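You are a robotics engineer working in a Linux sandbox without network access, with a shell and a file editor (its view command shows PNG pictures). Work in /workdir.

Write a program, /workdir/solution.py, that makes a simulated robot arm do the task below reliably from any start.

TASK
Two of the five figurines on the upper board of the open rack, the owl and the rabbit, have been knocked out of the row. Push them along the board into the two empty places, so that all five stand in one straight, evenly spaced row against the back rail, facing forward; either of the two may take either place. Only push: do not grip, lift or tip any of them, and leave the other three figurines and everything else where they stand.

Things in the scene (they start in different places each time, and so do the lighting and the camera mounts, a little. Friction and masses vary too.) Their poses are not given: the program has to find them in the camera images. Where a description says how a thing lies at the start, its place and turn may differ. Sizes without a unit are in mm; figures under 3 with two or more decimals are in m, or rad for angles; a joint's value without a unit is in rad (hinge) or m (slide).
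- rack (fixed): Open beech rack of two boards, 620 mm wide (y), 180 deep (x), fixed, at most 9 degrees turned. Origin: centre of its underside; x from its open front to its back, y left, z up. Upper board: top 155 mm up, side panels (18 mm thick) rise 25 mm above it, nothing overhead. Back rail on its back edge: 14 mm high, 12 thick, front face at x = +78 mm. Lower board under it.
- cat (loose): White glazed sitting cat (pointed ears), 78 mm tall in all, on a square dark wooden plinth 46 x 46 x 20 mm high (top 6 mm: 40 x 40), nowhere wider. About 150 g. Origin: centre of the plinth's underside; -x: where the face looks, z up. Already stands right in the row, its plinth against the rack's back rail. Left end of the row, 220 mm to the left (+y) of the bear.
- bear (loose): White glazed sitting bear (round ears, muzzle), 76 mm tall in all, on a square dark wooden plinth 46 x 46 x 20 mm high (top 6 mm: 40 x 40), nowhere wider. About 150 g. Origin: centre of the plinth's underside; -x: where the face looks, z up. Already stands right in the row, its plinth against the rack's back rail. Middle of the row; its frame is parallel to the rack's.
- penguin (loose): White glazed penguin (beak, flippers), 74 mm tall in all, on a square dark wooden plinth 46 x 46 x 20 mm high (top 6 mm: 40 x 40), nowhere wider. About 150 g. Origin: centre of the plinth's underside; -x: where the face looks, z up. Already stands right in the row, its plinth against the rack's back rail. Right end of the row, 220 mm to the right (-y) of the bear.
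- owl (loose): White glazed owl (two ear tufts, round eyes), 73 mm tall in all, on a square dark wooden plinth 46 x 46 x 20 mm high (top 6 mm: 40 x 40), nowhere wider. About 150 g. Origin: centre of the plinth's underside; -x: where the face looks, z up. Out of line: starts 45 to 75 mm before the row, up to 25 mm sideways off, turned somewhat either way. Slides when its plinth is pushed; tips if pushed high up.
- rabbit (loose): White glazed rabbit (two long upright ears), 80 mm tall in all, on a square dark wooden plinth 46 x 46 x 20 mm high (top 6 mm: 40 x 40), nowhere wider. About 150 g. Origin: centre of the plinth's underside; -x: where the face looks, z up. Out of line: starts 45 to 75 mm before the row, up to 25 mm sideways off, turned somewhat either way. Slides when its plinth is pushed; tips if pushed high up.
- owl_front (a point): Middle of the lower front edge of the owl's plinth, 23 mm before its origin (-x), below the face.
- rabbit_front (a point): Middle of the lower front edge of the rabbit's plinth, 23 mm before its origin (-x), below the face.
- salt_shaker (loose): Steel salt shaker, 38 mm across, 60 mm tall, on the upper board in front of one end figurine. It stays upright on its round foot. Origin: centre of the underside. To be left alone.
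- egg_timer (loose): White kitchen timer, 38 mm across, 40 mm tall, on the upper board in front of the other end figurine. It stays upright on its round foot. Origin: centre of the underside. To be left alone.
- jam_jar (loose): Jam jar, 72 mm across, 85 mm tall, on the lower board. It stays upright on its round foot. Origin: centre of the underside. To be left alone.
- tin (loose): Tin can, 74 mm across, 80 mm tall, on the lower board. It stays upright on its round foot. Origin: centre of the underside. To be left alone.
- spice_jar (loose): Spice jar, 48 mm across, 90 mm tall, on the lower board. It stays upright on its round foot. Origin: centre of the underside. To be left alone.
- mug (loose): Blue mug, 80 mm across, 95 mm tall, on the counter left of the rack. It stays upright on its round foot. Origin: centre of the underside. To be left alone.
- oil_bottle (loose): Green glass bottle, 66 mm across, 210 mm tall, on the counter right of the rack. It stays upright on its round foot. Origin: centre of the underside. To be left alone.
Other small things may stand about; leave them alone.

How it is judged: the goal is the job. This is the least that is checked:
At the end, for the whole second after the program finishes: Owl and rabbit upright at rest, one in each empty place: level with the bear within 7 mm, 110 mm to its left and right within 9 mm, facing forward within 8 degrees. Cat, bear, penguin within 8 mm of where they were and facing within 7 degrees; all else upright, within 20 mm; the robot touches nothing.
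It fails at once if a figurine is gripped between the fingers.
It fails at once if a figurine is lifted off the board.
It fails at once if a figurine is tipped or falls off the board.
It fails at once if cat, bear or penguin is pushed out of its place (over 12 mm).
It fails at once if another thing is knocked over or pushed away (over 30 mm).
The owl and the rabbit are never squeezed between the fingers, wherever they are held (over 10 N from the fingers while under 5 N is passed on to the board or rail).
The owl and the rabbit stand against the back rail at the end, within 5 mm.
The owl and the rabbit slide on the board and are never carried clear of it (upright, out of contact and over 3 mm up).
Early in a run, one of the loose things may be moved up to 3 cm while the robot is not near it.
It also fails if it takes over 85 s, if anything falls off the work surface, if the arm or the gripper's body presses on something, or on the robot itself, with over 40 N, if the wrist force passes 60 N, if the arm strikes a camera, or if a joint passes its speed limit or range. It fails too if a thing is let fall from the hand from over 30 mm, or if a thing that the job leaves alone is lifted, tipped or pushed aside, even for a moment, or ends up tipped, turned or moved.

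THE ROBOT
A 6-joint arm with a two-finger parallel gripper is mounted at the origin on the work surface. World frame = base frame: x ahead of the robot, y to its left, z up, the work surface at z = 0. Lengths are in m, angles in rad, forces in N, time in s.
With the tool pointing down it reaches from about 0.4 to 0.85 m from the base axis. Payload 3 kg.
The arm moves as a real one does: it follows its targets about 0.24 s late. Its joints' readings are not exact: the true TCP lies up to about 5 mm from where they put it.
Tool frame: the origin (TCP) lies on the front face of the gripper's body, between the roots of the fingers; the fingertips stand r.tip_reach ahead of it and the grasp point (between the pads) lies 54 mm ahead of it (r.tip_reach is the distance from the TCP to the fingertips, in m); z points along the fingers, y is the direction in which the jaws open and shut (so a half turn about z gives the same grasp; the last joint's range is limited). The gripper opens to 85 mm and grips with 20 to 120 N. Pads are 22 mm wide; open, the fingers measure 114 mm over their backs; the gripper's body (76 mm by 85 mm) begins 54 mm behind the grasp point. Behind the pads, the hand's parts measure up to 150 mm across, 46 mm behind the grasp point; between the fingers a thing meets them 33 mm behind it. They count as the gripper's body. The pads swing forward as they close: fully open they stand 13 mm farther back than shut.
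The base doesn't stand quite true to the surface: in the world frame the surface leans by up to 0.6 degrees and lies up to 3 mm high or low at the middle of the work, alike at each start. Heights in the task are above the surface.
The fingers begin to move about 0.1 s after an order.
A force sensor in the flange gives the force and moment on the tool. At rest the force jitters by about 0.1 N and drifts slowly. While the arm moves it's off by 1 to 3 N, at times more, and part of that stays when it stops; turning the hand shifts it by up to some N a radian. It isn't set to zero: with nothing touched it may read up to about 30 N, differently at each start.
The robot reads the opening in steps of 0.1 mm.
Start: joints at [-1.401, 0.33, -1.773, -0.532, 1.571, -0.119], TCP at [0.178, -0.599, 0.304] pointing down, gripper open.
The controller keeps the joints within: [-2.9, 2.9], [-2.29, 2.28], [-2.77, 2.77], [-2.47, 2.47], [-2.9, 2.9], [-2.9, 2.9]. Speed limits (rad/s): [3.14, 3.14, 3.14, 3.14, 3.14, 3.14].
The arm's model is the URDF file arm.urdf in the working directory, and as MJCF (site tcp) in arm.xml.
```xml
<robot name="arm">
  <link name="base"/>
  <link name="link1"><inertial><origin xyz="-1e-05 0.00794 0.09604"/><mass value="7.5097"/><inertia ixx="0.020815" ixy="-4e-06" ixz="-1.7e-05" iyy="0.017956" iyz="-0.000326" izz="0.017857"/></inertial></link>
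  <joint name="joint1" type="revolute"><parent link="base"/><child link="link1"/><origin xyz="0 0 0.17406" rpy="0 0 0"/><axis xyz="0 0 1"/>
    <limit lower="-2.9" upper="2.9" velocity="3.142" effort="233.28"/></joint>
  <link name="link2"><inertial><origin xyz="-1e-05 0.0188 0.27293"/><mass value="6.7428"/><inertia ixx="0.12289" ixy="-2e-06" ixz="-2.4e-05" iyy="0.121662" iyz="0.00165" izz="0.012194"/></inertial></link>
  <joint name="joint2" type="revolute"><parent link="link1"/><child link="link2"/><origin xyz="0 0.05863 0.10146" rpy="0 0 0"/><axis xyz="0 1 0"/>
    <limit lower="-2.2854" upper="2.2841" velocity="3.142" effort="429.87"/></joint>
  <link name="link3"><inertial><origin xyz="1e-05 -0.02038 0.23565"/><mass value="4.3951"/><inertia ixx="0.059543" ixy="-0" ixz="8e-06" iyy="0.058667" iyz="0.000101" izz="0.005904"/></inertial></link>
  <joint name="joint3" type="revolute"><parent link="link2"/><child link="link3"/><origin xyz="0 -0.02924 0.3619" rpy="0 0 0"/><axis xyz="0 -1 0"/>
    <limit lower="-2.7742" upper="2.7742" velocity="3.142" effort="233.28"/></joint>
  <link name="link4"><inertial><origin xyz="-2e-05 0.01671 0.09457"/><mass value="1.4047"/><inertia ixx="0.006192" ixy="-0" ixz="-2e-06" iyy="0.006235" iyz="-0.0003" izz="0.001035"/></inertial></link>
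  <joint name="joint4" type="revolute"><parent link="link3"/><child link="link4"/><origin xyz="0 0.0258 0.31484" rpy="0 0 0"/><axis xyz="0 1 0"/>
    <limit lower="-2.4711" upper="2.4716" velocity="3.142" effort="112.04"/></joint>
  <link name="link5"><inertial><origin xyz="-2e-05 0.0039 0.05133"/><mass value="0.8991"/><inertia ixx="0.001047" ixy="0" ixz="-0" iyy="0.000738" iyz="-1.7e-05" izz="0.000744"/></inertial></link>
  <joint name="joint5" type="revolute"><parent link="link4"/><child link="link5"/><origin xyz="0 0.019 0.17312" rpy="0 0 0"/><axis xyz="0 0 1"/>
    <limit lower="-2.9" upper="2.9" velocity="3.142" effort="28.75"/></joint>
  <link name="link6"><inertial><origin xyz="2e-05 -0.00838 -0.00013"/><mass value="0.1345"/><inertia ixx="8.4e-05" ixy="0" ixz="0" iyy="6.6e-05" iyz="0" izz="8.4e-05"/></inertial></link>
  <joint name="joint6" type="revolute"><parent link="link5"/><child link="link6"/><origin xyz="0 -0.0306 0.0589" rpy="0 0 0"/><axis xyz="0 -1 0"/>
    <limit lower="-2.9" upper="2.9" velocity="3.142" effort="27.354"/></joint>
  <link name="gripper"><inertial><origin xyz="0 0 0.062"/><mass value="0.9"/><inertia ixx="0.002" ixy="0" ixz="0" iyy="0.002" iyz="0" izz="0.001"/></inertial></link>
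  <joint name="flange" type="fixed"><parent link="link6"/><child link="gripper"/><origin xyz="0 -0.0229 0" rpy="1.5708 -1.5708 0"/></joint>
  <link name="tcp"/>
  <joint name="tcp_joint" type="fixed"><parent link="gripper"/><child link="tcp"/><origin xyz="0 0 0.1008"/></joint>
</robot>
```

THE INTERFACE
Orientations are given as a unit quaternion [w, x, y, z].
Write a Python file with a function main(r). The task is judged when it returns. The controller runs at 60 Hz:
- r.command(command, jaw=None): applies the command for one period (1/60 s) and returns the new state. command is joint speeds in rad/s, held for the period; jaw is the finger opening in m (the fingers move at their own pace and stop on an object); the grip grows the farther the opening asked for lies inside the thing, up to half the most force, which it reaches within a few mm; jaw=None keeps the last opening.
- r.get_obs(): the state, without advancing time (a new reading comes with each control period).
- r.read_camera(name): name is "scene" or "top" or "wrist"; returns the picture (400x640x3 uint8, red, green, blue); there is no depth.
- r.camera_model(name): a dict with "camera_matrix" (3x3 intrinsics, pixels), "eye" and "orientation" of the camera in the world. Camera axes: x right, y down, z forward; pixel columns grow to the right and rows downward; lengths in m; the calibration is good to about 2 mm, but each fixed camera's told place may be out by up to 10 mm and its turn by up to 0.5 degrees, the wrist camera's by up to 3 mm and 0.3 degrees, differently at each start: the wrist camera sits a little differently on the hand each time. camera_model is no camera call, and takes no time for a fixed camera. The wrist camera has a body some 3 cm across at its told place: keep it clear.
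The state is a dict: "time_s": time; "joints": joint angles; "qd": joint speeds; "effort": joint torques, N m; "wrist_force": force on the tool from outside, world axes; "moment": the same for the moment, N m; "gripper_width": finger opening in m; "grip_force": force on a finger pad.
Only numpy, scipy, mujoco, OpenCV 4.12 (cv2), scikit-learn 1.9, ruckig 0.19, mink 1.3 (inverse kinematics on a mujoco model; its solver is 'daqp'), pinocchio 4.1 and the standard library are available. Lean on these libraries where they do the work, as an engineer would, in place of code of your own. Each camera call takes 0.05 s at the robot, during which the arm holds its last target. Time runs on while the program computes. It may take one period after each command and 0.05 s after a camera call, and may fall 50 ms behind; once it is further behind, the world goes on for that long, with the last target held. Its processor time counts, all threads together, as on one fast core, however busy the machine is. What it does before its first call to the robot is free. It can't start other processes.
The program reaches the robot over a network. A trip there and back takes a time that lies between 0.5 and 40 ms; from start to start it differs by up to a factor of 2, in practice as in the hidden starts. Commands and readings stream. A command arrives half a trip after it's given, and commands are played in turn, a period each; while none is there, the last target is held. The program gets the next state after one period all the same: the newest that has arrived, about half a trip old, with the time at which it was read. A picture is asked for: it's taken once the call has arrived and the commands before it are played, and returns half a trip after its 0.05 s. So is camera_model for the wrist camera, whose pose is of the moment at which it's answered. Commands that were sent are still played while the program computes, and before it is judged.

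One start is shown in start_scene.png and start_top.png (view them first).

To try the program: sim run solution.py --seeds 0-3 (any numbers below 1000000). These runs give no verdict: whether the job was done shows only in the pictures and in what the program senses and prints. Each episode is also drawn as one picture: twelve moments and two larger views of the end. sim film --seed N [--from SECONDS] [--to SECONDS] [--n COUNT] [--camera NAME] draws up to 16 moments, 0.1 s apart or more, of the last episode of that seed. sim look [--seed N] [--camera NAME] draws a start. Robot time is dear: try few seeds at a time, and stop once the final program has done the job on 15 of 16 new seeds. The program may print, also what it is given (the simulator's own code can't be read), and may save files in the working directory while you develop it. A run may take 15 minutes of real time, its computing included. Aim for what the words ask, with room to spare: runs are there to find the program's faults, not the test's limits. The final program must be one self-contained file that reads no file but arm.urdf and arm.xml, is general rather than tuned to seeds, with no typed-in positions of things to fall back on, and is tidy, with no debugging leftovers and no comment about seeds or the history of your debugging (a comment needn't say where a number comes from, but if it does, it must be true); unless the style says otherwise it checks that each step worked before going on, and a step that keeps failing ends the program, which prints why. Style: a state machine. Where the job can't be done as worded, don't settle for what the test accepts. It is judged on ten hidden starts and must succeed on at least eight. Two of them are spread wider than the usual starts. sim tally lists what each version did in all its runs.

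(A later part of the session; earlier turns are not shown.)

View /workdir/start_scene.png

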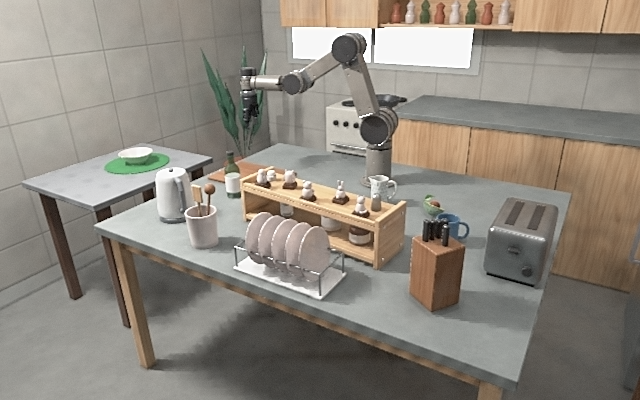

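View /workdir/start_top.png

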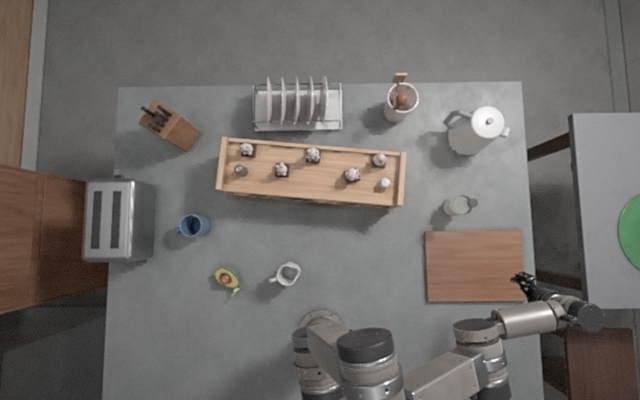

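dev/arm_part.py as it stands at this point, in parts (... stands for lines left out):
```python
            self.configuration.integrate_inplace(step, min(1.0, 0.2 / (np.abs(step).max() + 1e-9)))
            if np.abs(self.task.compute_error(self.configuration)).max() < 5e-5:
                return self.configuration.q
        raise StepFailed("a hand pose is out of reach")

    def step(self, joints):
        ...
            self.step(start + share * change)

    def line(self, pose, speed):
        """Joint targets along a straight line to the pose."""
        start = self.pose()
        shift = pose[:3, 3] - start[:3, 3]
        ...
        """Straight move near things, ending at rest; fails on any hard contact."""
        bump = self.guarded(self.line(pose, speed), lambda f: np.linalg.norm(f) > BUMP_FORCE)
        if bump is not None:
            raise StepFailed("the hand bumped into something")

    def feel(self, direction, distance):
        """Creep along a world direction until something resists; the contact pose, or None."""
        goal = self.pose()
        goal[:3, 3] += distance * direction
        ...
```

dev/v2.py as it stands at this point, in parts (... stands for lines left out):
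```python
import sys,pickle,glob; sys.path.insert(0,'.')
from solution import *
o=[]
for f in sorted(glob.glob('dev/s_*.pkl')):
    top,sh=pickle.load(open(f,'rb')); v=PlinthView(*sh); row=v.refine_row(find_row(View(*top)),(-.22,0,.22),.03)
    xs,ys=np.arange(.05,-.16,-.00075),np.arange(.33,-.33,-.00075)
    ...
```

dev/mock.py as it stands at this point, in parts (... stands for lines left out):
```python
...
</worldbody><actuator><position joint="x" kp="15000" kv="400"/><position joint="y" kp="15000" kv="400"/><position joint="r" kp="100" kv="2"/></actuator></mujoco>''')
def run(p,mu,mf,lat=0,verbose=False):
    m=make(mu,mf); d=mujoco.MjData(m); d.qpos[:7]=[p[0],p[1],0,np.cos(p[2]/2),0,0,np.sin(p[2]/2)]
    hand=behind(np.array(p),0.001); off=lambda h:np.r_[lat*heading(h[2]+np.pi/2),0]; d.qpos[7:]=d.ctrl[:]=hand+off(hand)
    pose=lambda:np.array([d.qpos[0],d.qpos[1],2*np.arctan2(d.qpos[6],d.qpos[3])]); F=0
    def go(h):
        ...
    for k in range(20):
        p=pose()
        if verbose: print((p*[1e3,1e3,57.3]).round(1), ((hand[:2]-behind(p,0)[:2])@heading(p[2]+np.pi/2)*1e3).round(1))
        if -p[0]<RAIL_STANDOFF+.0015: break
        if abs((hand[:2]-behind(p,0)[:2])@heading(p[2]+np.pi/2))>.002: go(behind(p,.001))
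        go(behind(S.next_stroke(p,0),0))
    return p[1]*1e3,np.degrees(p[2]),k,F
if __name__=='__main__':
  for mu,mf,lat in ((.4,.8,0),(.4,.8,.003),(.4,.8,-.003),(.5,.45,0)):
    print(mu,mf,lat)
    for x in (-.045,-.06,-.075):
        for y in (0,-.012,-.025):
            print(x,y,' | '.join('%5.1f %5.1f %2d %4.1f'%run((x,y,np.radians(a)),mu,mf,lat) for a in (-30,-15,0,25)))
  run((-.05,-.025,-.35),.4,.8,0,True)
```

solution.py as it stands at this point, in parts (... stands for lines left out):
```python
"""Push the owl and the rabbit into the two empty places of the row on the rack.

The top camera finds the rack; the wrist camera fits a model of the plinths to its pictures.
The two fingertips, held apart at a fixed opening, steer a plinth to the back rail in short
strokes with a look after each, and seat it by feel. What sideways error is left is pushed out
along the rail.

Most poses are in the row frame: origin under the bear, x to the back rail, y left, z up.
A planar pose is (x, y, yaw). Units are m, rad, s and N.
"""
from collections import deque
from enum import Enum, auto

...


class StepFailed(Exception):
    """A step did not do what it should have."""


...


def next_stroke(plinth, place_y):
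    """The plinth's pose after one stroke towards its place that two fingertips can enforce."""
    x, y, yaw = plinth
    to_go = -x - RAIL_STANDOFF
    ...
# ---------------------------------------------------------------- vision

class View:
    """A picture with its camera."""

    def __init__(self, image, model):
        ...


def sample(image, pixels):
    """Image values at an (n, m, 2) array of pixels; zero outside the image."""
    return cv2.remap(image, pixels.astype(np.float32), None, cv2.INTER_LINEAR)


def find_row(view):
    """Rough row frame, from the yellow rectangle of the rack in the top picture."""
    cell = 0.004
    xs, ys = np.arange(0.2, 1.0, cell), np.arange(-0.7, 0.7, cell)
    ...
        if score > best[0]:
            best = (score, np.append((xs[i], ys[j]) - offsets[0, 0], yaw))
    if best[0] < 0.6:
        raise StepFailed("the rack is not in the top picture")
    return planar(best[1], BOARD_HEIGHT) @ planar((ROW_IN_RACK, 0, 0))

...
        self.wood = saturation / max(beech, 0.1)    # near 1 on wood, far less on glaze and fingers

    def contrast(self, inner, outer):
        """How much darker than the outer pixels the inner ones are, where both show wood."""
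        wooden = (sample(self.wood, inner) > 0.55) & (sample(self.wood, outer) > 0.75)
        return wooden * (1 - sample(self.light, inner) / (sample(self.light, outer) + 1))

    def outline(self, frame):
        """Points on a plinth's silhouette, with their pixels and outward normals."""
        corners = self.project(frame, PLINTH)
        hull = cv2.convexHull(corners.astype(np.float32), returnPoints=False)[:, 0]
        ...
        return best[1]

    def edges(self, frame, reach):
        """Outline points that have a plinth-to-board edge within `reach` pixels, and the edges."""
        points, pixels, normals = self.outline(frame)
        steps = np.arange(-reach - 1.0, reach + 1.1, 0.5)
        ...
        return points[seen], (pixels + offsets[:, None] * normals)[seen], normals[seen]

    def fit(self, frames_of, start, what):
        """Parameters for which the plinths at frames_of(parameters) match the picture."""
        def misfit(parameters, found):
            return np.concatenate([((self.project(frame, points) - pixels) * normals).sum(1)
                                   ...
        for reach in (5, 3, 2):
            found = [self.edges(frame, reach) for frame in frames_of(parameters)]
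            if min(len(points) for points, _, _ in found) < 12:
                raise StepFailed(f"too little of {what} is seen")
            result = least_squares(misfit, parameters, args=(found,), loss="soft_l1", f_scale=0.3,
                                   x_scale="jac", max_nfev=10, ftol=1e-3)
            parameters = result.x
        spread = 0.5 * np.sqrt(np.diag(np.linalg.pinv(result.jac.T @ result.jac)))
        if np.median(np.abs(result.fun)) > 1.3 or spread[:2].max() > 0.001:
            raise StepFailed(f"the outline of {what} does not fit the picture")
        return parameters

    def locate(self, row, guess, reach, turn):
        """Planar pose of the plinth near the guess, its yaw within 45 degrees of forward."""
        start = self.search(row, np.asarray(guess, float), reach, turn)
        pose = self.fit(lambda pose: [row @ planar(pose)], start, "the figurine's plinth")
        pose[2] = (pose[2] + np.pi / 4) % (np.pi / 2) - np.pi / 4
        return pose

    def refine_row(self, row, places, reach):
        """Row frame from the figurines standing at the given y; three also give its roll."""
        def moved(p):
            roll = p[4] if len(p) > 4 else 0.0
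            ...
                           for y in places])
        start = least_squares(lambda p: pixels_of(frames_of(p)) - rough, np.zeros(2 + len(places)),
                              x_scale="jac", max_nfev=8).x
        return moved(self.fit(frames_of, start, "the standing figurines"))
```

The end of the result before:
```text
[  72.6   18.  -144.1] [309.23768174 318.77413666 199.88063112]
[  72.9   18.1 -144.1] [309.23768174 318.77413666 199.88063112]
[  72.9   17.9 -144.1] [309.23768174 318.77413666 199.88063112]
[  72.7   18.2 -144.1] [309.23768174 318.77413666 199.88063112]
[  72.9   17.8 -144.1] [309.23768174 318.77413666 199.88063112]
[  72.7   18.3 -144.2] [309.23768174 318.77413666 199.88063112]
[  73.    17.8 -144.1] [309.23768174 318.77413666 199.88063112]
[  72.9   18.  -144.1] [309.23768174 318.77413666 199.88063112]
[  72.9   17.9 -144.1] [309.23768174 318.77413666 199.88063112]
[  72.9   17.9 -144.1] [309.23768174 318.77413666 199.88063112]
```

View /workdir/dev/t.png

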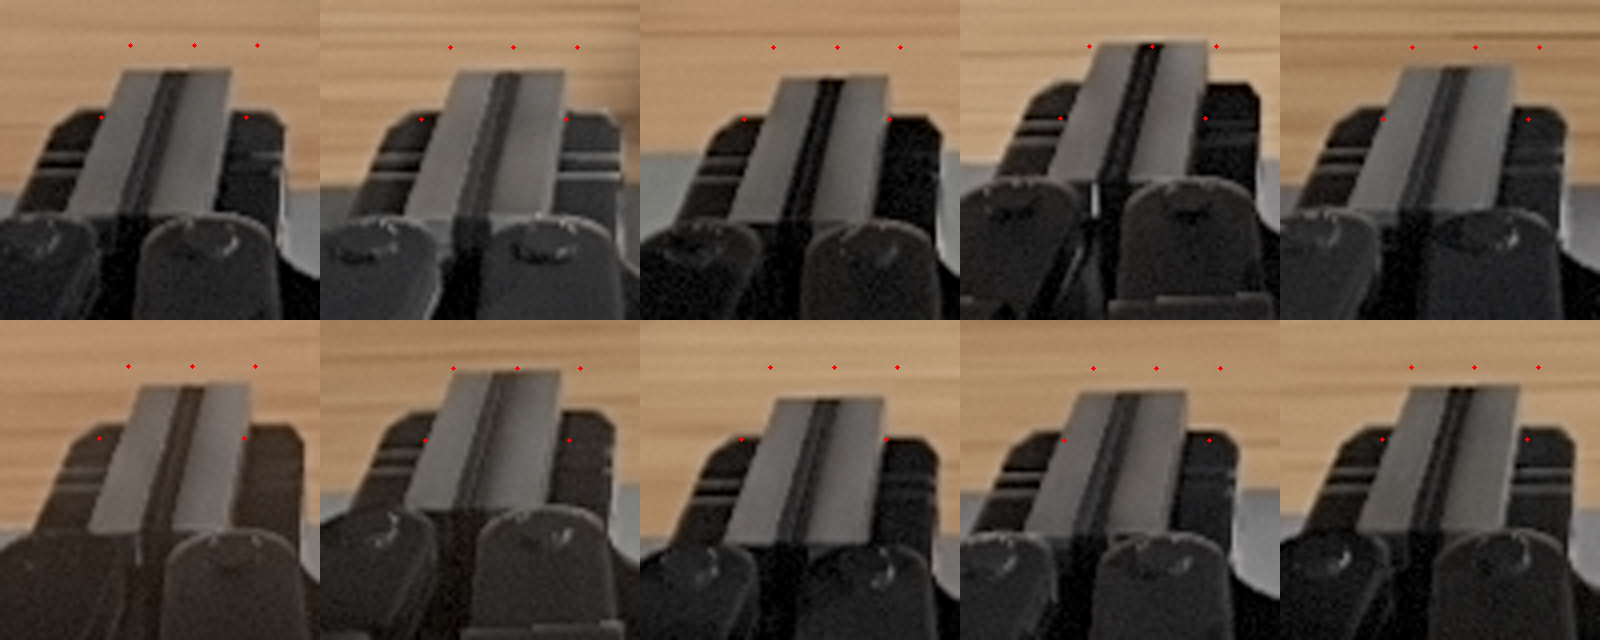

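```bash
cd /workdir; cat > solution.py <<'E'
"""Push the owl and the rabbit into the two empty places of the row on the rack.

The top camera finds the rack; the wrist camera fits a model of the plinths to its pictures.
A figurine far to one side of its place is first pushed across with the shut fingertips. Then
the two fingertips, held apart at a fixed opening, steer its plinth to the back rail in short
strokes with a look after each, and seat it there by feel.

Most poses are in the row frame: origin under the bear, x to the back rail, y left, z up.
A planar pose is (x, y, yaw). The hand's place is the middle of the fingertips' leading edge.
Units are m, rad, s and N.
"""
from collections import deque
from enum import Enum, auto
from itertools import chain
from typing import NamedTuple

import cv2
import mink
import mujoco
import numpy as np
import ruckig
from scipy.optimize import least_squares
from scipy.spatial.transform import Rotation

# The rack and what stands on it.
RACK_SIZE = (0.180, 0.620)
BOARD_HEIGHT = 0.155
ROW_IN_RACK = 0.055
SPACING = 0.110
STANDING = (-2 * SPACING, 0.0, 2 * SPACING)
HALF = 0.023
PLINTH = np.array([(sx * half, sy * half, z)
                   for half, heights in ((HALF, (0.0, 0.014)), (0.020, (0.020,)))
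                   for z in heights for sx in (-1, 1) for sy in (-1, 1)])
FIGURINE = ((0.030, 0.020), (0.023, 0.045), (0.018, 0.078))     # (radius, height) of its tiers
BYSTANDER_RADIUS = 0.019

# The hand.
DT = 1 / 60
SETTLE = 0.35
PAD_WIDTH = 0.022
PAD_THICKNESS = 0.007
SKIM = 0.004                    # fingertips above the board while pushing
HOVER = 0.105                   # fingertips above the board while travelling and inspecting
FRONT_GAP = 0.006               # distance from the plinth at which the hand comes down
SIDE_GAP = 0.004
MIN_CLEARANCE = 0.004

# Speeds and forces.
TRAVEL_SPEED = 0.25
DESCENT_SPEED = 0.12
PUSH_SPEED = 0.03
FEEL_SPEED = 0.003
FEEL_FORCE = 2.0
BUMP_FORCE = 8.0

# Steering a plinth.
STROKE = 0.011
RAIL_STANDOFF = 0.004           # steering ends this far before the place
MAX_CRAB = np.radians(27)       # travel direction off the plinth's axis that friction allows
EASY_CRAB = np.radians(12)
MAX_LEAN = np.radians(25)
SQUARING_RATE = np.radians(1200)    # turn per metre allowed for when squaring up
TURN_RESISTANCE = 0.028 ** 2    # squared radius of the plinth's sliding friction
PUSH_ARM = 0.021                # farthest the push can act from the middle of the front face

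# What counts as placed, and when to give up.
SIDEWAYS_TOLERANCE = 0.0035
DEPTH_TOLERANCE = 0.002
YAW_TOLERANCE = np.radians(3)
MAX_STROKES = 16
MAX_PUSHES = 6
MAX_RETRIES = 2
TIME_LIMIT = 80.0


class StepFailed(Exception):
    """A step did not do what it should have."""


# ---------------------------------------------------------------- geometry

def transform(position, rotation):
    matrix = np.eye(4)
    matrix[:3, :3] = rotation.as_matrix()
    matrix[:3, 3] = position
    return matrix


def planar(pose, z=0.0):
    return transform((pose[0], pose[1], z), Rotation.from_euler("z", pose[2]))


def apply(matrix, points):
    return points @ matrix[:3, :3].T + matrix[:3, 3]


def heading(yaw):
    return np.array([np.cos(yaw), np.sin(yaw)])


class Posture(NamedTuple):
    """How the hand is held. Tilt leans it away from the figurine, so only the tips meet it."""
    jaw: float
    tilt: float
    roll: float = 0.0

    def at(self, hand, height):
        """Hand frame at a planar pose, with the tips' lowest corner at the given height."""
        drop = PAD_WIDTH * np.sin(self.tilt) + PAD_THICKNESS * abs(np.sin(self.roll))
        lean = Rotation.from_euler("XYX", (self.roll, -self.tilt, np.pi))
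        return planar(hand, height + drop) @ transform((0, 0, 0), lean)

    def surface(self):
        """Points on a boxy envelope of pads, finger links and body, in the hand frame."""
        points, span = [], np.linspace(-1, 1, 15)
        for depth in np.arange(0.0, 0.1, 0.004):
            if depth < 0.04:
                boxes = [(0.011, np.interp(depth, (0.012, 0.018), (0.008, 0.015)))]
            else:
                boxes = [(0.0195, 0.016), (0.0135, np.interp(depth, (0.04, 0.088), (0.027, 0.063)))]
            if depth >= 0.088:
                boxes.append((0.038, 0.043))
            for half_x, half_y in boxes:
                rim = np.array([p for s in span for p in ((s, 1), (s, -1), (1, s), (-1, s))])
                rim = rim * (half_x, half_y + self.jaw / 2) - (PAD_WIDTH / 2, 0)
                points.append(np.c_[rim, np.full(len(rim), -depth)])
        return np.vstack(points)


# In order of preference; the more upright ones reach closer to the arm's base.
FRONT_POSTURES = [Posture(0.028, np.radians(tilt)) for tilt in (12, 8, 5)]
SIDE_POSTURES = {way: [Posture(0.002, np.radians(12), -way * np.radians(roll)) for roll in (18, 10, 3)]
                 for way in (-1, 1)}
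SHUT = Posture(0.0, np.radians(12))


def clearance(points, cylinders):
    """Least distance from the points to upright cylinders (x, y, radius, height)."""
    x, y, radius, height = np.array(cylinders).T[:, :, None]
    beside = np.hypot(points[:, 0] - x, points[:, 1] - y) - radius
    return np.hypot(beside.clip(0), (points[:, 2] - height).clip(0)).min()


def before(plinth, gap):
    """Planar hand pose square to the plinth's front face and `gap` from it."""
    return np.append(plinth[:2] - (HALF + gap) * heading(plinth[2]), plinth[2])


def beside(plinth, way, gap):
    """Planar hand pose level with the plinth's centre, to push it to the left (+1) or right."""
    face = plinth[2] + way * np.pi / 2
    yaw = way * min(abs(face), np.pi / 2)
    overhang = (PAD_THICKNESS + 0.001) * abs(np.tan(face - yaw))
    reach = (HALF + gap) / np.cos(plinth[2]) + overhang
    return np.array([plinth[0], plinth[1] - way * reach, yaw])


def distance_to_steer(plinth):
    """How far the plinth may still be pushed forward without feeling for the rail."""
    return -plinth[0] - RAIL_STANDOFF


def next_stroke(plinth, place_y):
    """The plinth's pose after one stroke towards its place that two fingertips can enforce."""
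    to_go, yaw = distance_to_steer(plinth), plinth[2]
    bearing = np.arctan2(place_y - plinth[1], max(to_go - 0.012, 0.008))
    crab = np.clip(bearing - yaw, -MAX_CRAB, MAX_CRAB)
    course = heading(yaw + crab)
    straight = max(abs(bearing), abs(yaw)) < np.radians(6)
    length = to_go / np.ceil(to_go / (2 * STROKE if straight else STROKE)) / max(course[0], 0.7)

    # Lean into a steep course, but be square again before the rail.
    lean_limit = np.clip(SQUARING_RATE * (to_go - length * course[0] - 0.003), 0.0, MAX_LEAN)
    lean = np.sign(bearing) * np.clip(abs(bearing) - EASY_CRAB, 0.0, lean_limit)
    moments = np.array([-PUSH_ARM, PUSH_ARM]) * np.cos(crab) - HALF * np.sin(crab)
    turn = np.clip(lean - yaw, *(length * moments / TURN_RESISTANCE))
    return np.append(plinth[:2] + length * course, yaw + turn)


def can_steer(plinth, place_y):
    """Whether steering would reach the place even from half as far again to the side."""
    plinth = plinth + (0, 0.5 * (plinth[1] - place_y), 0)
    while distance_to_steer(plinth) > 0.002:
        plinth = next_stroke(plinth, place_y)
    return abs(plinth[1] - place_y) < 0.001


# ---------------------------------------------------------------- vision

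def sample(image, pixels):
    """Image values at an (n, m, 2) array of pixels; zero outside the image."""
    return cv2.remap(image, pixels.astype(np.float32), None, cv2.INTER_LINEAR)


class View:
    """A picture with its camera."""

    def __init__(self, image, model):
        self.image = image
        self.intrinsics = np.asarray(model["camera_matrix"])
        rotation = Rotation.from_quat(model["orientation"], scalar_first=True)
        self.from_world = np.linalg.inv(transform(model["eye"], rotation))

    def project(self, frame, points):
        rays = apply(self.from_world @ frame, points) @ self.intrinsics.T
        return rays[:, :2] / rays[:, 2:]

    def plan(self, values, frame, xs, ys, z):
        """Per-pixel values resampled onto a level grid of the frame."""
        grid = np.stack(np.meshgrid(xs, ys, [z], indexing="ij"), -1).reshape(-1, 3)
        return sample(values, self.project(frame, grid).reshape(len(xs), len(ys), 2))


def find_row(view):
    """Rough row frame, from the yellow rectangle of the rack in the top picture."""
    cell = 0.005
    xs, ys = np.arange(0.2, 1.0, cell), np.arange(-0.7, 0.7, cell)
    yellow = cv2.cvtColor(view.image, cv2.COLOR_RGB2Lab)[..., 2].astype(np.float32) - 128
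    plan = view.plan(yellow.clip(0, 20), np.eye(4), xs, ys, BOARD_HEIGHT + 0.015)

    offsets = np.stack(np.mgrid[-36:37, -74:75], -1) * cell
    best_score, best = 0.6, None
    for yaw in np.radians(np.arange(-14, 15)):
        inside = np.abs(offsets @ planar((0, 0, yaw))[:2, :2]) < np.array(RACK_SIZE) / 2
        scores = cv2.matchTemplate(plan, inside.all(-1).astype(np.float32), cv2.TM_CCOEFF_NORMED)
        _, score, _, (j, i) = cv2.minMaxLoc(scores)
        if score > best_score:
            best_score, best = score, np.append((xs[i], ys[j]) - offsets[0, 0], yaw)
    if best is None:
        raise StepFailed("the rack is not in the top picture")
    return planar(best, BOARD_HEIGHT) @ planar((ROW_IN_RACK, 0, 0))


class WristView(View):
    """A wrist picture, searched for outlines against the beech board."""

    def __init__(self, image, model, correction):
        super().__init__(image, model)
        self.from_world[:2, 3] += correction
        red, self.light, blue = cv2.split(image.astype(np.float32))
        saturation = (red - blue) / (red + 1)
        beech = np.percentile(saturation[:image.shape[0] // 2:4, ::4], 80)
        self.wood = saturation / max(beech, 0.1)    # near 1 on wood, far less on glaze and fingers

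    def fingertip_offset(self, hand):
        """How far the shut tips appear from where they should, in the camera's x and y."""
        sides = [(0, s * PAD_THICKNESS, -d) for s in (-1, 1) for d in np.linspace(0.001, 0.008, 6)]
        edge = [(0, s * PAD_THICKNESS, 0) for s in np.linspace(-0.8, 0.8, 12)]
        pixels = self.project(hand, np.array(sides + edge))
        normals = np.array([(-1, 0)] * 6 + [(1, 0)] * 6 + [(0, -1)] * 12)
        shifts = np.mgrid[-13:13.1:0.5, -13:13.1:0.5].reshape(2, -1).T
        inner, outer = (pixels + shifts[:, None] + d * normals for d in (-1, 1))
        contrast = 1 - sample(self.light, inner) / (sample(self.light, outer) + 1)
        scores = (contrast.clip(-0.3, 0.3) * (sample(self.wood, outer + 2 * normals) > 0.7)).mean(1)
        if scores.max() < 0.08:
            raise StepFailed("the fingertips are not seen against the board")
        depth = (self.from_world @ hand)[2, 3]
        return shifts[scores.argmax()] * depth / self.intrinsics[0, 0]

    def contrast(self, inner, outer):
        """How much darker than the outer pixels the inner ones are, where both show wood."""
        wooden = (sample(self.wood, inner) > 0.55) & (sample(self.wood, outer) > 0.75)
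        return wooden * (1 - sample(self.light, inner) / (sample(self.light, outer) + 1))

    def outline(self, frame):
        """Points on a plinth's silhouette, with their pixels and outward normals."""
        corners = self.project(frame, PLINTH)
        hull = cv2.convexHull(corners.astype(np.float32), returnPoints=False)[:, 0]
        points, normals = [], []
        for a, b in zip(hull, np.roll(hull, -1)):
            along = corners[b] - corners[a]
            length = np.linalg.norm(along)
            shares = np.arange(2.0, length - 1.9, 2.0)[:, None] / length
            points.append(PLINTH[a] + shares * (PLINTH[b] - PLINTH[a]))
            normals.append(np.ones_like(shares) * (along[1], -along[0]) / length)
        points = np.vstack(points)
        return points, self.project(frame, points), np.vstack(normals)

    def search(self, row, guess, reach, turn):
        """Best planar pose of a plinth on a grid of +-reach and +-turn about the guess."""
        steps = np.linspace(-reach, reach, 2 * min(round(reach / 0.001), 25) + 1)
        shifts = np.stack(np.meshgrid(steps, steps, [0.0]), -1).reshape(-1, 3)
        centre = np.array([[guess[0], guess[1], 0.007]])
        moves = self.project(row, centre + shifts) - self.project(row, centre)
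        best_score, best = -1.0, None
        for yaw in guess[2] + np.linspace(-turn, turn, 2 * int(turn / np.radians(4)) + 3):
            _, pixels, normals = self.outline(row @ planar((guess[0], guess[1], yaw)))
            pixels, normals = pixels[::2] + moves[:, None], normals[::2]
            scores = self.contrast(pixels - 2 * normals, pixels + 2 * normals).clip(-0.1, 0.35).mean(1)
            k = scores.argmax()
            if scores[k] > best_score:
                best_score, best = scores[k], np.append(guess[:2] + shifts[k, :2], yaw)
        return best

    def edges(self, frame, reach):
        """Outline points that have a plinth-to-board edge within `reach` pixels, and the edges."""
        points, pixels, normals = self.outline(frame)
        steps = np.arange(-reach - 1.0, reach + 1.1, 0.5)
        across = normals[:, None]
        lines = pixels[:, None] + steps[:, None] * across
        rise = sample(self.light, lines + 1.2 * across) - sample(self.light, lines - 1.2 * across)
        plausible = self.contrast(lines - 2 * across, lines + 2 * across) > 0.18
        peak = (rise * plausible)[:, 2:-2].argmax(1) + 2
        weights = rise.clip(1e-3) ** 4 * (np.abs(np.arange(len(steps)) - peak[:, None]) <= 2)
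        found = pixels + (weights @ steps / weights.sum(1))[:, None] * normals
        seen = plausible[np.arange(len(peak)), peak]
        return points[seen], found[seen], normals[seen]

    def fit(self, frames_of, parameters, what):
        """Parameters for which the plinths at frames_of(parameters) match the picture."""
        def misfit(parameters, found):
            return np.concatenate([((self.project(frame, points) - pixels) * normals).sum(1)
                                   for frame, (points, pixels, normals)
                                   in zip(frames_of(parameters), found)])

        for reach in (4, 3, 2):
            found = [self.edges(frame, reach) for frame in frames_of(parameters)]
            if min(len(points) for points, _, _ in found) < 15:
                raise StepFailed(f"too little of {what} is seen")
            result = least_squares(misfit, parameters, args=(found,), loss="soft_l1", f_scale=0.3,
                                   x_scale="jac", max_nfev=10, ftol=1e-3)
            parameters = result.x
        spread = np.sqrt(np.diag(np.linalg.pinv(result.jac.T @ result.jac)))
        if np.median(np.abs(result.fun)) > 1.3 or spread[:2].max() > 0.002:
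            raise StepFailed(f"the outline of {what} does not fit the picture")
        return parameters

    def locate(self, row, guess, reach, turn):
        """Planar pose of the plinth near the guess, its yaw within 45 degrees of forward."""
        start = self.search(row, np.asarray(guess, float), reach, turn)
        pose = self.fit(lambda pose: [row @ planar(pose)], start, "the figurine's plinth")
        pose[2] = (pose[2] + np.pi / 4) % (np.pi / 2) - np.pi / 4
        return pose

    def refine_row(self, row, places, reach):
        """Row frame from the figurines standing at the given y; three also give its roll."""
        def moved(p):
            return row @ transform(p[:3], Rotation.from_euler("ZX", (p[3], p[4:].sum())))

        def frames_of(p):
            frame = moved(p)
            return [frame @ planar((0, y, 0)) for y in places]

        def pixels_of(frames):
            return np.ravel([self.project(frame, np.zeros((1, 3))) for frame in frames])

        rough = pixels_of([row @ planar(self.search(row, np.array([0, y, 0]), reach, 0.03))
                           for y in places])
        start = least_squares(lambda p: pixels_of(frames_of(p)) - rough, np.zeros(2 + len(places)),
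                              x_scale="jac", max_nfev=8).x
        return moved(self.fit(frames_of, start, "the standing figurines"))

    def bystanders(self, row, plinth):
        """Cylinders for the pale things between a plinth and the near end of the board."""
        cell = 0.002
        xs = np.arange(-0.138, -0.034, cell)
        ys = np.sign(plinth[1]) * np.arange(abs(plinth[1]) + 0.040, 0.315, cell)
        pale = (self.plan(self.wood, row, xs, ys, 0.0) < 0.65).astype(np.uint8)
        pale = cv2.morphologyEx(pale, cv2.MORPH_OPEN, np.ones((5, 5), np.uint8))
        _, _, stats, centres = cv2.connectedComponentsWithStats(pale)
        eye = np.linalg.inv(self.from_world @ row)[:3, 3]
        cylinders = []
        for area, (j, i) in zip(stats[1:, cv2.CC_STAT_AREA] * cell ** 2, centres[1:]):
            # The timer is pale all over; the shaker mirrors the board but for its cap.
            middle, height = (0.022, 0.040) if area > 0.0017 else (0.050, 0.060)
            spot = np.array([xs[round(i)], ys[round(j)]])
            cylinders.append((*(spot + (eye[:2] - spot) * middle / eye[2]), BYSTANDER_RADIUS, height))
        return cylinders


# ---------------------------------------------------------------- arm

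class Arm:
    """Moves the hand in the world; keeps the joint target and the recent wrist forces."""

    def __init__(self, robot):
        model = mujoco.MjModel.from_xml_path("arm.xml")
        self.configuration = mink.Configuration(model)
        self.task = mink.FrameTask("tcp", "site", position_cost=1.0, orientation_cost=0.3)
        self.limits = [mink.ConfigurationLimit(model, min_distance_from_limits=0.03)]
        self.robot = robot
        self.hand_in_tool = planar((PAD_WIDTH / 2, 0, 0), robot.tip_reach)
        self.state = robot.get_obs()
        self.target = np.array(self.state["joints"])
        self.jaw = None
        self.forces = deque([self.state["wrist_force"]], maxlen=40)

    def pose(self, joints=None):
        """Pose of the hand, by default at the joint target."""
        self.configuration.update(self.target if joints is None else joints)
        tool = self.configuration.get_transform_frame_to_world("tcp", "site")
        return tool.as_matrix() @ self.hand_in_tool

    def solve(self, pose):
        """Joints for a hand pose, or None if it is out of reach."""
        self.configuration.update(self.target)
        self.task.set_target(mink.SE3.from_matrix(pose @ np.linalg.inv(self.hand_in_tool)))
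        for _ in range(40):
            step = mink.solve_ik(self.configuration, [self.task], 1.0, "daqp", 1e-8,
                                 limits=self.limits)
            self.configuration.integrate_inplace(step, 0.2 / max(np.abs(step).max(), 0.2))
            if np.abs(self.task.compute_error(self.configuration)).max() < 5e-5:
                return self.configuration.q
        return None

    def joints_for(self, pose):
        joints = self.solve(pose)
        if joints is None:
            raise StepFailed("a hand pose is out of reach")
        return joints

    def step(self, joints):
        speeds = (joints - self.target) / DT
        speeds *= 2.0 / max(np.abs(speeds).max(), 2.0)
        self.state = self.robot.command(speeds, self.jaw)
        self.target = self.target + speeds * DT
        self.forces.append(self.state["wrist_force"])

    def hold(self):
        """Joint targets that let the lagging arm come to rest."""
        for _ in range(round(SETTLE / DT)):
            yield self.target

    def follow(self, *moves):
        for joints in chain(*moves):
            self.step(joints)

    @staticmethod
    def profile(distances, speeds):
        """Shares of a smooth rest-to-rest move, one per period, within all the speeds."""
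        rate = 1 / max(np.max(np.divide(distances, speeds)), 0.05)
        request = ruckig.InputParameter(1)
        request.current_position, request.target_position = [0.0], [1.0]
        request.max_velocity, request.max_acceleration = [rate], [6 * rate]
        request.max_jerk = [80 * rate]
        trajectory = ruckig.Trajectory(1)
        ruckig.Ruckig(1).calculate(request, trajectory)
        return [trajectory.at_time(t)[0][0] for t in np.arange(DT, trajectory.duration + DT, DT)]

    def swing(self, pose):
        """Joint targets of a joint-space move through free air."""
        start, change = self.target, self.joints_for(pose) - self.target
        for share in self.profile(np.abs(change), 0.9):
            yield start + share * change

    def line(self, pose, speed):
        """Joint targets along a straight line to the pose."""
        start = self.pose()
        shift = pose[:3, 3] - start[:3, 3]
        rotation = Rotation.from_matrix(start[:3, :3])
        turn = (Rotation.from_matrix(pose[:3, :3]) * rotation.inv()).as_rotvec()
        speeds = (speed, min(1.4, speed / 0.04))
        for share in self.profile(np.linalg.norm([shift, turn], axis=1), speeds):
            yield self.joints_for(transform(start[:3, 3] + share * shift,
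                                            Rotation.from_rotvec(share * turn) * rotation))

    def shift(self, offset, speed):
        """Joint targets along a straight line by a world offset."""
        goal = self.pose()
        goal[:3, 3] += offset
        yield from self.line(goal, speed)

    def guarded(self, moves, pressed):
        """Follow the moves to rest, but let go at once if pressed(rise in force) holds.

        Returns the hand's pose at the contact, or None if there was none.
        """
        trail = deque([self.target], maxlen=25)
        for joints in chain(*moves, self.hold()):
            if not np.array_equal(joints, self.target):
                trail.append(self.target)
            self.step(joints)
            forces = np.array(self.forces)
            if pressed(forces[-2:].mean(0) - np.median(forces[:30], axis=0)):
                contact = self.pose(self.state["joints"])
                for _ in range(4):
                    self.step((self.target + trail[0]) / 2)
                return contact
        return None

    def follow_gently(self, *moves):
        if self.guarded(moves, lambda force: np.linalg.norm(force) > BUMP_FORCE) is not None:
            raise StepFailed("the hand bumped into something")

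    def feel(self, direction, distance):
        """Creep along a world direction until something resists; the contact pose, or None."""
        return self.guarded([self.shift(distance * direction, FEEL_SPEED)],
                            lambda force: -force @ direction > FEEL_FORCE)


# ---------------------------------------------------------------- the job

class State(Enum):
    FIND_RACK = auto()
    SURVEY = auto()
    TOUCH_BOARD = auto()
    INSPECT = auto()
    PUSH_ACROSS = auto()
    STEER = auto()
    SEAT = auto()
    DONE = auto()


class Figurine:
    def __init__(self, name, place_y, pose):
        self.name, self.place_y, self.pose = name, place_y, pose
        self.pushes = 0

    @property
    def offset(self):
        """How far to the left of its place it stands."""
        return self.pose[1] - self.place_y

    @property
    def way(self):
        """The side on which its place lies: +1 left, -1 right."""
        return 1 if self.offset < 0 else -1

    def at_rail(self):
        return self.pose[0] > -DEPTH_TOLERANCE and abs(self.pose[2]) < YAW_TOLERANCE

    def in_line(self):
        return abs(self.offset) < SIDEWAYS_TOLERANCE

    def __str__(self):
        return (f"{self.name} figurine {-1000 * self.pose[0]:.1f} mm before its place, "
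                f"{1000 * self.offset:.1f} mm left of it, turned {np.degrees(self.pose[2]):.1f} deg")


class Job:
    """The state machine: each step checks its own result and returns the next state."""

    def __init__(self, robot):
        self.robot = robot
        self.arm = Arm(robot)
        self.camera_correction = np.zeros(2)
        self.row = None
        self.floor = 0.0            # height in the row frame at which the tips touch the board
        self.waiting = []           # figurines not yet placed, the current one first
        self.obstacles = []
        self.posture = SHUT

    def run(self):
        steps = {State.FIND_RACK: self.find_rack, State.SURVEY: self.survey,
                 State.TOUCH_BOARD: self.touch_board, State.INSPECT: self.inspect,
                 State.PUSH_ACROSS: self.push_across, State.STEER: self.steer,
                 State.SEAT: self.seat}
        pushing = (State.PUSH_ACROSS, State.STEER, State.SEAT)
        failures = dict.fromkeys(State, 0)
        state = State.FIND_RACK
        while state is not State.DONE:
            if self.arm.state["time_s"] > TIME_LIMIT:
                self.withdraw()
                print(f"Stopped: out of time before {state.name}.")
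                return
            try:
                following = steps[state]()
                failures[state] = 0
                state = following
            except StepFailed as reason:
                self.withdraw()
                failures[state] += 1
                if failures[state] > MAX_RETRIES:
                    print(f"Stopped: {state.name} keeps failing: {reason}.")
                    return
                print(f"{state.name} failed, trying again: {reason}.")
                state = State.INSPECT if state in pushing else state
        print("Done: both figurines stand in the row.")

    # Helpers.

    def look(self):
        return WristView(self.robot.read_camera("wrist"), self.robot.camera_model("wrist"),
                         self.camera_correction)

    def world(self, hand, height, posture=None):
        return self.row @ (posture or self.posture).at(hand, self.floor + height)

    def in_row(self, pose):
        return np.linalg.inv(self.row) @ pose

    def slide(self, hand):
        return self.arm.line(self.world(hand, SKIM), PUSH_SPEED)

    def hover(self, hand, posture):
        self.posture, self.arm.jaw = posture, posture.jaw
        return self.arm.line(self.world(hand, HOVER), TRAVEL_SPEED)

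    def come_down(self, hand, posture):
        self.arm.follow(self.hover(hand, posture))
        self.arm.follow_gently(self.arm.line(self.world(hand, SKIM), DESCENT_SPEED))

    def withdraw(self):
        """Back away from the plinth and rise above the figurines."""
        if self.row is None:
            return
        rise = self.floor + HOVER - self.in_row(self.arm.pose())[2, 3]
        if rise > 0:
            ahead = np.cross(self.row[:3, 2], self.arm.pose()[:3, 1])
            self.arm.follow(self.arm.shift(-SIDE_GAP * ahead, PUSH_SPEED),
                            self.arm.shift(rise * self.row[:3, 2], TRAVEL_SPEED))

    def posture_for(self, hand, postures):
        """The first posture that is in reach and clear of all other things, or None."""
        for posture in postures:
            points = apply(posture.at(hand, SKIM), posture.surface())
            leeway = self.world(hand - (0.008, 0, 0), SKIM, posture)
            if clearance(points, self.obstacles) > MIN_CLEARANCE and self.arm.solve(leeway) is not None:
                return posture
        return None

    def side_posture(self, figurine):
        return self.posture_for(beside(figurine.pose, figurine.way, SIDE_GAP),
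                                SIDE_POSTURES[figurine.way])

    # Steps.

    def find_rack(self):
        self.row = find_row(View(self.robot.read_camera("top"), self.robot.camera_model("top")))
        self.arm.jaw = SHUT.jaw
        self.arm.follow(self.arm.shift((0, 0, 0.12), TRAVEL_SPEED))
        return State.SURVEY

    def survey(self):
        """From above the row: calibrate the camera on the tips and find all five plinths."""
        self.arm.follow(self.arm.swing(self.world((-0.06, 0, 0), 0.2)), self.arm.hold())
        self.camera_correction += self.look().fingertip_offset(self.arm.pose(self.arm.state["joints"]))
        view = self.look()
        self.row = view.refine_row(self.row, STANDING, 0.035)
        self.waiting = [Figurine(name, y, view.locate(self.row, (-0.065, y, 0), 0.06, np.pi / 4))
                        for name, y in (("left", SPACING), ("right", -SPACING))]
        return State.TOUCH_BOARD

    def touch_board(self):
        """Feel the board's height in the free space between the two loose figurines."""
        hand = (-0.09, np.mean([figurine.pose[1] for figurine in self.waiting]), 0)
        self.arm.follow(self.hover(hand, SHUT))
        self.arm.follow_gently(self.arm.line(self.world(hand, 0.007), DESCENT_SPEED))
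        contact = self.arm.feel(-self.row[:3, 2], 0.016)
        if contact is None:
            raise StepFailed("the board is not felt where it is seen")
        self.floor = self.in_row(contact)[2, 3] - SHUT.at(hand, 0.0)[2, 3]
        self.withdraw()
        return State.INSPECT

    def inspect(self):
        """Measure the current figurine from above and choose what to do with it."""
        figurine = self.waiting[0]
        x, y, _ = figurine.pose
        self.arm.follow(self.hover((x - 0.025, y, 0), FRONT_POSTURES[0]), self.arm.hold())
        view = self.look()
        if x > -0.02:
            height = self.row[2, 3]
            self.row = view.refine_row(self.row, (0.0, 2 * figurine.place_y), 0.005)
            self.row[2, 3] = height
        figurine.pose = view.locate(self.row, (x, y, 0), 0.04, np.pi / 4)
        print(f"{self.arm.state['time_s']:.0f} s: {figurine}")

        if figurine.at_rail() and figurine.in_line():
            self.waiting.pop(0)
            return State.INSPECT if self.waiting else State.DONE
        if figurine.pushes == MAX_PUSHES:
            raise StepFailed(f"{MAX_PUSHES} pushes leave the {figurine}")
        self.obstacles = [(0.0, place, *tier) for place in STANDING for tier in FIGURINE]
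        self.obstacles += view.bystanders(self.row, figurine.pose)
        state = State.STEER
        if not (figurine.in_line() or can_steer(figurine.pose, figurine.place_y)):
            if self.side_posture(figurine) is not None:
                state = State.PUSH_ACROSS
            elif figurine.at_rail():
                raise StepFailed(f"no room for the hand beside the {figurine}")
        figurine.pushes += 1
        return state

    def push_across(self):
        """Push the plinth sideways until it is in front of its place."""
        figurine = self.waiting[0]
        way = figurine.way
        hand = beside(figurine.pose, way, SIDE_GAP)
        self.come_down(hand, self.side_posture(figurine))
        gap = SIDE_GAP
        for _ in range(MAX_STROKES):
            stroke = np.array([0, way * min(abs(figurine.offset), 1.5 * STROKE), 0])
            hand = hand + stroke + (0, way * gap, 0)
            gap = 0.0
            self.arm.follow_gently(self.slide(hand))
            figurine.pose = figurine.pose + stroke
            figurine.pose = self.look().locate(self.row, figurine.pose, 0.008, np.radians(20))
            if abs(figurine.pose[0] - hand[0]) > 0.012:
                raise StepFailed("the plinth is slipping off the fingertips")
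            if way * figurine.offset > -0.0015:
                self.withdraw()
                return State.INSPECT
        raise StepFailed("the plinth does not follow the push")

    def steer(self):
        """Push the plinth by its front face to just before the rail."""
        figurine = self.waiting[0]
        hand = before(figurine.pose, FRONT_GAP)
        posture = self.posture_for(hand, FRONT_POSTURES)
        if posture is None:
            raise StepFailed(f"no room for the hand before the {figurine}")
        self.come_down(hand, posture)
        for _ in range(MAX_STROKES):
            figurine.pose = self.look().locate(self.row, figurine.pose, 0.007, np.radians(12))
            if distance_to_steer(figurine.pose) < 0.002:
                return State.SEAT
            centred = before(figurine.pose, 0.001)
            moves = [self.slide(centred)] if np.linalg.norm((hand - centred)[:2]) > 0.003 else []
            figurine.pose = next_stroke(figurine.pose, figurine.place_y)
            hand = before(figurine.pose, 0.0)
            self.arm.follow_gently(*moves, self.slide(hand))
        raise StepFailed("the plinth does not follow the push")

    def seat(self):
        """Press the plinth lightly against the rail, which squares it."""
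        figurine = self.waiting[0]
        x, y, yaw = figurine.pose
        hand = before(np.array([x, y, 0.0]), 0.0005 + HALF * abs(np.sin(yaw)))
        self.arm.follow_gently(self.slide(hand))
        contact = self.arm.feel(self.row[:3, 0], -HALF - hand[0] + 0.005)
        if contact is None:
            raise StepFailed("the rail is not felt where it is seen")
        figurine.pose = np.array([self.in_row(contact)[0, 3] + HALF, y, 0.0])
        if figurine.pose[0] < -0.004:
            raise StepFailed("the plinth is held up before the rail")
        self.withdraw()
        return State.INSPECT


def main(r):
    Job(r).run()
E
cat > dev/hook.py <<'E'

import pickle as _pk
_main=main
def main(r):
    np.set_printoptions(precision=1,suppress=True,linewidth=200)
    job=Job(r); rec=[]; F=[]
    loc=WristView.locate
    def locate(s,row,g,reach,turn):
        e=dict(im=s.image,K=s.intrinsics,fw=s.from_world,row=row.copy(),g=np.array(g,float),reach=reach,turn=turn,t=job.arm.state['time_s'],p=None); rec.append(e)
        p=loc(s,row,g,reach,turn); e['p']=p.copy(); h=job.in_row(job.arm.pose(job.arm.state['joints'])); e['hand']=h
        rel=(np.linalg.inv(planar(p))@h)[:3,3]*1e3
        if reach<.01: print('   %.1f'%e['t'],'seen',p*[1e3,1e3,57.3],'d',(p-g)*[1e3,1e3,57.3],'hand',rel)
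        return p
    WristView.locate=locate
    feel=Arm.feel; step=Arm.step
    def _step(s,j): step(s,j); F.append(np.r_[s.state['time_s'],s.state['wrist_force'],s.state['joints']])
    def _feel(s,d,dist):
        n=len(F); c=feel(s,d,dist); print('   %.1f feel'%s.state['time_s'],None if c is None else job.in_row(c)[:3,3]*1e3,'floor %.1f'%(job.floor*1e3),'corr',job.camera_correction*1e3); return c
    Arm.step=_step; Arm.feel=_feel
    pf=Job.posture_for
    def _pf(s,h,ps):
        p=pf(s,h,ps)
        print('   posture',p and np.degrees(p[1:]),p and round(1e3*clearance(apply(p.at(h,SKIM),p.surface()),s.obstacles),1),np.array(s.obstacles[9:]).ravel()*1e3); return p
    Job.posture_for=_pf
    try: job.run()
    finally:
        name='dev/r_%d.pkl'%int(abs(r.camera_model('top')['eye'][1]*1e7)); print(name)
        _pk.dump((rec,np.array(F)),open(name,'wb'))
E
cat > dev/show.py <<'E'
import sys,pickle; sys.path.insert(0,'.')
from solution import *
def view(e):
    v=WristView(e['im'],dict(camera_matrix=e['K'],eye=np.zeros(3),orientation=[1,0,0,0]),np.zeros(2)); v.from_world=e['fw']; return v
def tile(e,p=None):
    v=view(e); p=p if p is not None else e['p'] if e['p'] is not None else e['g']; f=e['row']@planar(p)
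    c=v.project(f,np.zeros((1,3)))[0].round().astype(int); o=c-80
    im=cv2.resize(cv2.getRectSubPix(e['im'][...,::-1].copy(),(161,161),tuple(map(float,c))),None,fx=2,fy=2,interpolation=cv2.INTER_CUBIC)
    for q in v.outline(f)[1]: cv2.circle(im,tuple(((q-o)*2+.5).round().astype(int)),0,(0,0,255),-1)
    for q in v.edges(f,2)[1]: cv2.circle(im,tuple(((q-o)*2+.5).round().astype(int)),1,(0,255,0),-1)
    cv2.putText(im,'%.1f%s'%(e['t'],'' if e['p'] is not None else ' FAIL'),(3,15),0,.5,(255,0,0),2); return im
def sheet(o):
    o=o+[0*o[0]]*(-len(o)%6); cv2.imwrite('dev/t.png',np.vstack([np.hstack(o[i:i+6]) for i in range(0,len(o),6)]))
if __name__=='__main__': sheet([tile(e) for e in pickle.load(open(sys.argv[1],'rb'))[0]][:30])
E
cat > dev/v3.py <<'E'
import sys,pickle,glob; sys.path.insert(0,'.')
from solution import *
np.set_printoptions(precision=1,suppress=True)
for f in sorted(glob.glob('dev/s_*.pkl')):
    top,sh=pickle.load(open(f,'rb')); v=WristView(*sh,np.zeros(2)); r0=find_row(View(*top)); row=v.refine_row(r0,STANDING,.035)
    H=np.linalg.inv(v.from_world)@np.linalg.inv(transform((.0725-.011,.0172,-.1432),Rotation.from_rotvec([-0.2262,-0.2276,1.5579])))
    P=[v.locate(row,(-.065,y,0),.06,.78) for y in (.11,-.11)]
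    print(v.fingertip_offset(H)*1e3,[np.array(v.bystanders(row,p)).ravel()*1e3 for p in P],[can_steer(p,y) for p,y in zip(P,(.11,-.11))])
E
python3 dev/v3.py; sed -i 's/hand=behind(np.array(p),0.001)/hand=behind(np.array(p),0.001)/; s/^def make/TIP_DROP=.0023; FRONT_JAW=.028\nbehind=lambda p,g: before(p,g+.01076)\ndef make/; s/if -p\[0\]<RAIL_STANDOFF+.0015/if distance_to_steer(p)<.002/; s/(.4,.8,.003),(.4,.8,-.003),//; s/for y in (0,-.012,-.025)/for y in (0,-.005,-.012,-.025)/; s/%5.1f %5.1f %2d %4.1f.%run((x,y,np.radians(a)),mu,mf,lat)/%5.1f %5.1f %2d %4.1f %d'"'"'%(*run((x,y,np.radians(a)),mu,mf,lat),can_steer(np.array([x,y,np.radians(a)]),0))/' dev/mock.py; python3 dev/mock.py
```

```text
[-2.8  3. ] [array([-82.6, 233.7,  19. ,  40. ]), array([ -83.5, -240.1,   19. ,   60. ])] [np.True_, np.True_]
[-1.  3.] [array([-87.3, 237.1,  19. ,  60. , -48. , 139.7,  19. ,  60. ]), array([ -83.9, -217.8,   19. ,   60. ])] [np.False_, np.True_]
[-0.5  3.8] [array([-79.6, 234.3,  19. ,  40. , -68.1, 108. ,  19. ,  60. ]), array([ -85.2, -237.5,   19. ,   60. ])] [np.True_, np.False_]
[-0.8 -0.5] [array([-72.9, 233.5,  19. ,  60. , -47.2, 149.6,  19. ,  60. ]), array([ -83.2, -216.1,   19. ,   60. ])] [np.False_, np.True_]
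[-2.5  2.5] [array([-78.6, 233.4,  19. ,  60. , -64.9, 125.6,  19. ,  60. ]), array([ -76.9, -218.5,   19. ,   60. ])] [np.True_, np.True_]
[-0.5  2.3] [array([-71.1, 241.3,  19. ,  60. ]), array([ -72.8, -221.7,   19. ,   60. ])] [np.True_, np.True_]
[-1.5  0.5] [array([-77.5, 231. ,  19. ,  40. , -53.7, 153.3,  19. ,  60. ]), array([ -81.1, -234.8,   19. ,   60. ])] [np.False_, np.True_]
[-1.  4.] [array([-72.8, 238.1,  19. ,  40. , -56.7, 124.7,  19. ,  60. ]), array([ -80.7, -239.5,   19. ,   60. ])] [np.True_, np.True_]
[-3.3  3.3] [array([-94.9, 231.1,  19. ,  60. , -54.6,  94.9,  19. ,  60. ]), array([-121.6, -234.8,   19. ,   40. ,  -71.4, -288.7,   19. ,   40. ,
        -66.4, -230.2,   19. ,   60. ])] [np.False_, np.False_]
[-2.   2.8] [array([-84.6, 232. ,  19. ,  40. , -56.3, 138.2,  19. ,  60. ]), array([ -81.9, -239.1,   19. ,   60. ])] [np.True_, np.True_]
0.4 0.8 0
-0.045 0  -1.9  -3.4  5  1.9 1 |   1.0   0.0  4  1.1 1 |   0.0  -0.0  2  0.0 1 |  -0.2  -0.0  4  1.3 1
-0.045 -0.005  -6.9  -3.6  5  1.9 0 |  -1.3   0.0  4  1.1 1 |  -1.6   0.0  4  1.1 1 |  -1.7  -0.0  4  1.6 1
-0.045 -0.012 -13.9  -3.6  5  1.9 0 |  -4.5  -0.0  4  1.6 0 |  -1.7  -0.0  4  1.8 1 |  -2.1  -0.0  4  2.2 1
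-0.045 -0.025 -26.9  -3.6  5  1.9 0 | -17.5  -0.0  4  1.6 0 | -10.4  -0.0  4  2.6 0 |  -7.0  -0.0  4  3.4 1
-0.06 0  -0.5  -0.0  6  1.5 1 |   1.2   0.0  5  1.2 1 |   0.0  -0.0  3  0.0 1 |  -0.2  -0.0  5  1.3 1
-0.06 -0.005  -4.4  -0.0  6  1.5 1 |  -1.0  -0.0  6  0.9 1 |  -1.8  -0.0  6  1.0 1 |  -1.5  -0.0  6  1.5 1
-0.06 -0.012 -11.4  -0.0  6  1.5 0 |  -2.1  -0.0  6  1.5 1 |  -2.2  -0.0  6  1.7 1 |  -1.8  -0.0  6  1.9 1
-0.06 -0.025 -24.4  -0.0  6  1.5 0 | -11.9  -0.0  6  2.0 0 |  -3.4  -0.0  6  2.7 1 |  -5.5  -0.0  6  2.7 1
-0.075 0  -1.0  -0.0  7  1.4 1 |   0.8   0.0  5  1.4 1 |   0.0   0.0  4  0.0 1 |  -0.0  -0.0  5  1.3 1
-0.075 -0.005  -2.1   0.0  7  1.4 1 |  -1.2   0.0  6  1.3 1 |  -1.7   0.0  6  1.2 1 |  -1.5  -0.0  7  1.5 1
-0.075 -0.012  -5.5  -0.0  7  2.0 0 |  -1.6  -0.0  7  1.6 1 |  -1.7   0.0  7  1.6 1 |  -1.8  -0.0  7  1.8 1
-0.075 -0.025 -18.5  -0.0  7  2.0 0 |  -3.2  -0.0  7  3.3 1 |  -3.2  -0.0  7  2.4 1 |  -3.1  -0.0  7  2.4 1
0.5 0.45 0
-0.045 0  -4.0  -3.3  5  1.7 1 |   0.3   0.0  3  0.9 1 |  -0.0   0.0  2  0.0 1 |   1.1   0.0  4  1.5 1
-0.045 -0.005  -9.0  -3.3  5  1.7 0 |  -1.3   0.0  4  1.1 1 |  -1.6  -0.0  4  1.0 1 |  -1.6  -0.0  4  1.7 1
-0.045 -0.012 -16.0  -3.3  5  1.7 0 |  -6.3  -0.0  4  1.3 0 |  -2.3  -0.0  4  1.8 1 |  -2.4  -0.0  4  2.1 1
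-0.045 -0.025 -29.0  -3.3  5  1.7 0 | -19.3  -0.0  4  1.3 0 | -13.1  -0.0  4  2.1 0 |  -7.6  -0.0  4  3.6 1
-0.06 0  -2.0  -0.0  6  1.6 1 |   0.3  -0.0  4  0.7 1 |  -0.0   0.0  3  0.0 1 |   1.4   0.0  6  1.5 1
-0.06 -0.005  -6.8  -0.0  6  1.6 1 |  -1.7   0.0  6  1.3 1 |  -1.3  -0.0  6  0.9 1 |  -1.7  -0.0  6  1.4 1
-0.06 -0.012 -13.8  -0.0  6  1.6 0 |  -3.0  -0.0  6  1.8 1 |  -2.5  -0.0  6  1.3 1 |  -2.5  -0.0  6  1.4 1
-0.06 -0.025 -26.8  -0.0  6  1.6 0 | -16.0  -0.0  6  1.8 0 |  -5.4  -0.0  6  2.2 1 |  -5.5  -0.0  6  2.4 1
-0.075 0  -1.7   0.0  7  1.6 1 |  -0.2  -0.0  4  1.1 1 |   0.0  -0.0  4  0.0 1 |   1.3   0.0  7  1.2 1
-0.075 -0.005  -3.0  -0.0  7  1.6 1 |  -1.4   0.0  7  1.1 1 |  -1.8   0.0  6  0.8 1 |  -1.5  -0.0  7  1.6 1
-0.075 -0.012  -9.3  -0.0  7  1.6 0 |  -2.0  -0.0  7  1.5 1 |  -2.0  -0.0  7  1.9 1 |  -1.7   0.0  7  1.9 1
-0.075 -0.025 -22.3  -0.0  7  1.6 0 |  -7.7  -0.0  7  2.5 1 |  -3.7  -0.0  7  2.3 1 |  -3.4  -0.0  7  2.4 1
[-50.  -25.  -20.1] -0.0
[-41.2 -25.3 -14.5] 1.5
[-32.2 -25.   -8.7] 1.8
[-23.  -23.9  -2.7] 2.0
[-13.4 -21.8   3.6] 2.2
[ -4.  -19.8  -0. ] 3.5
```

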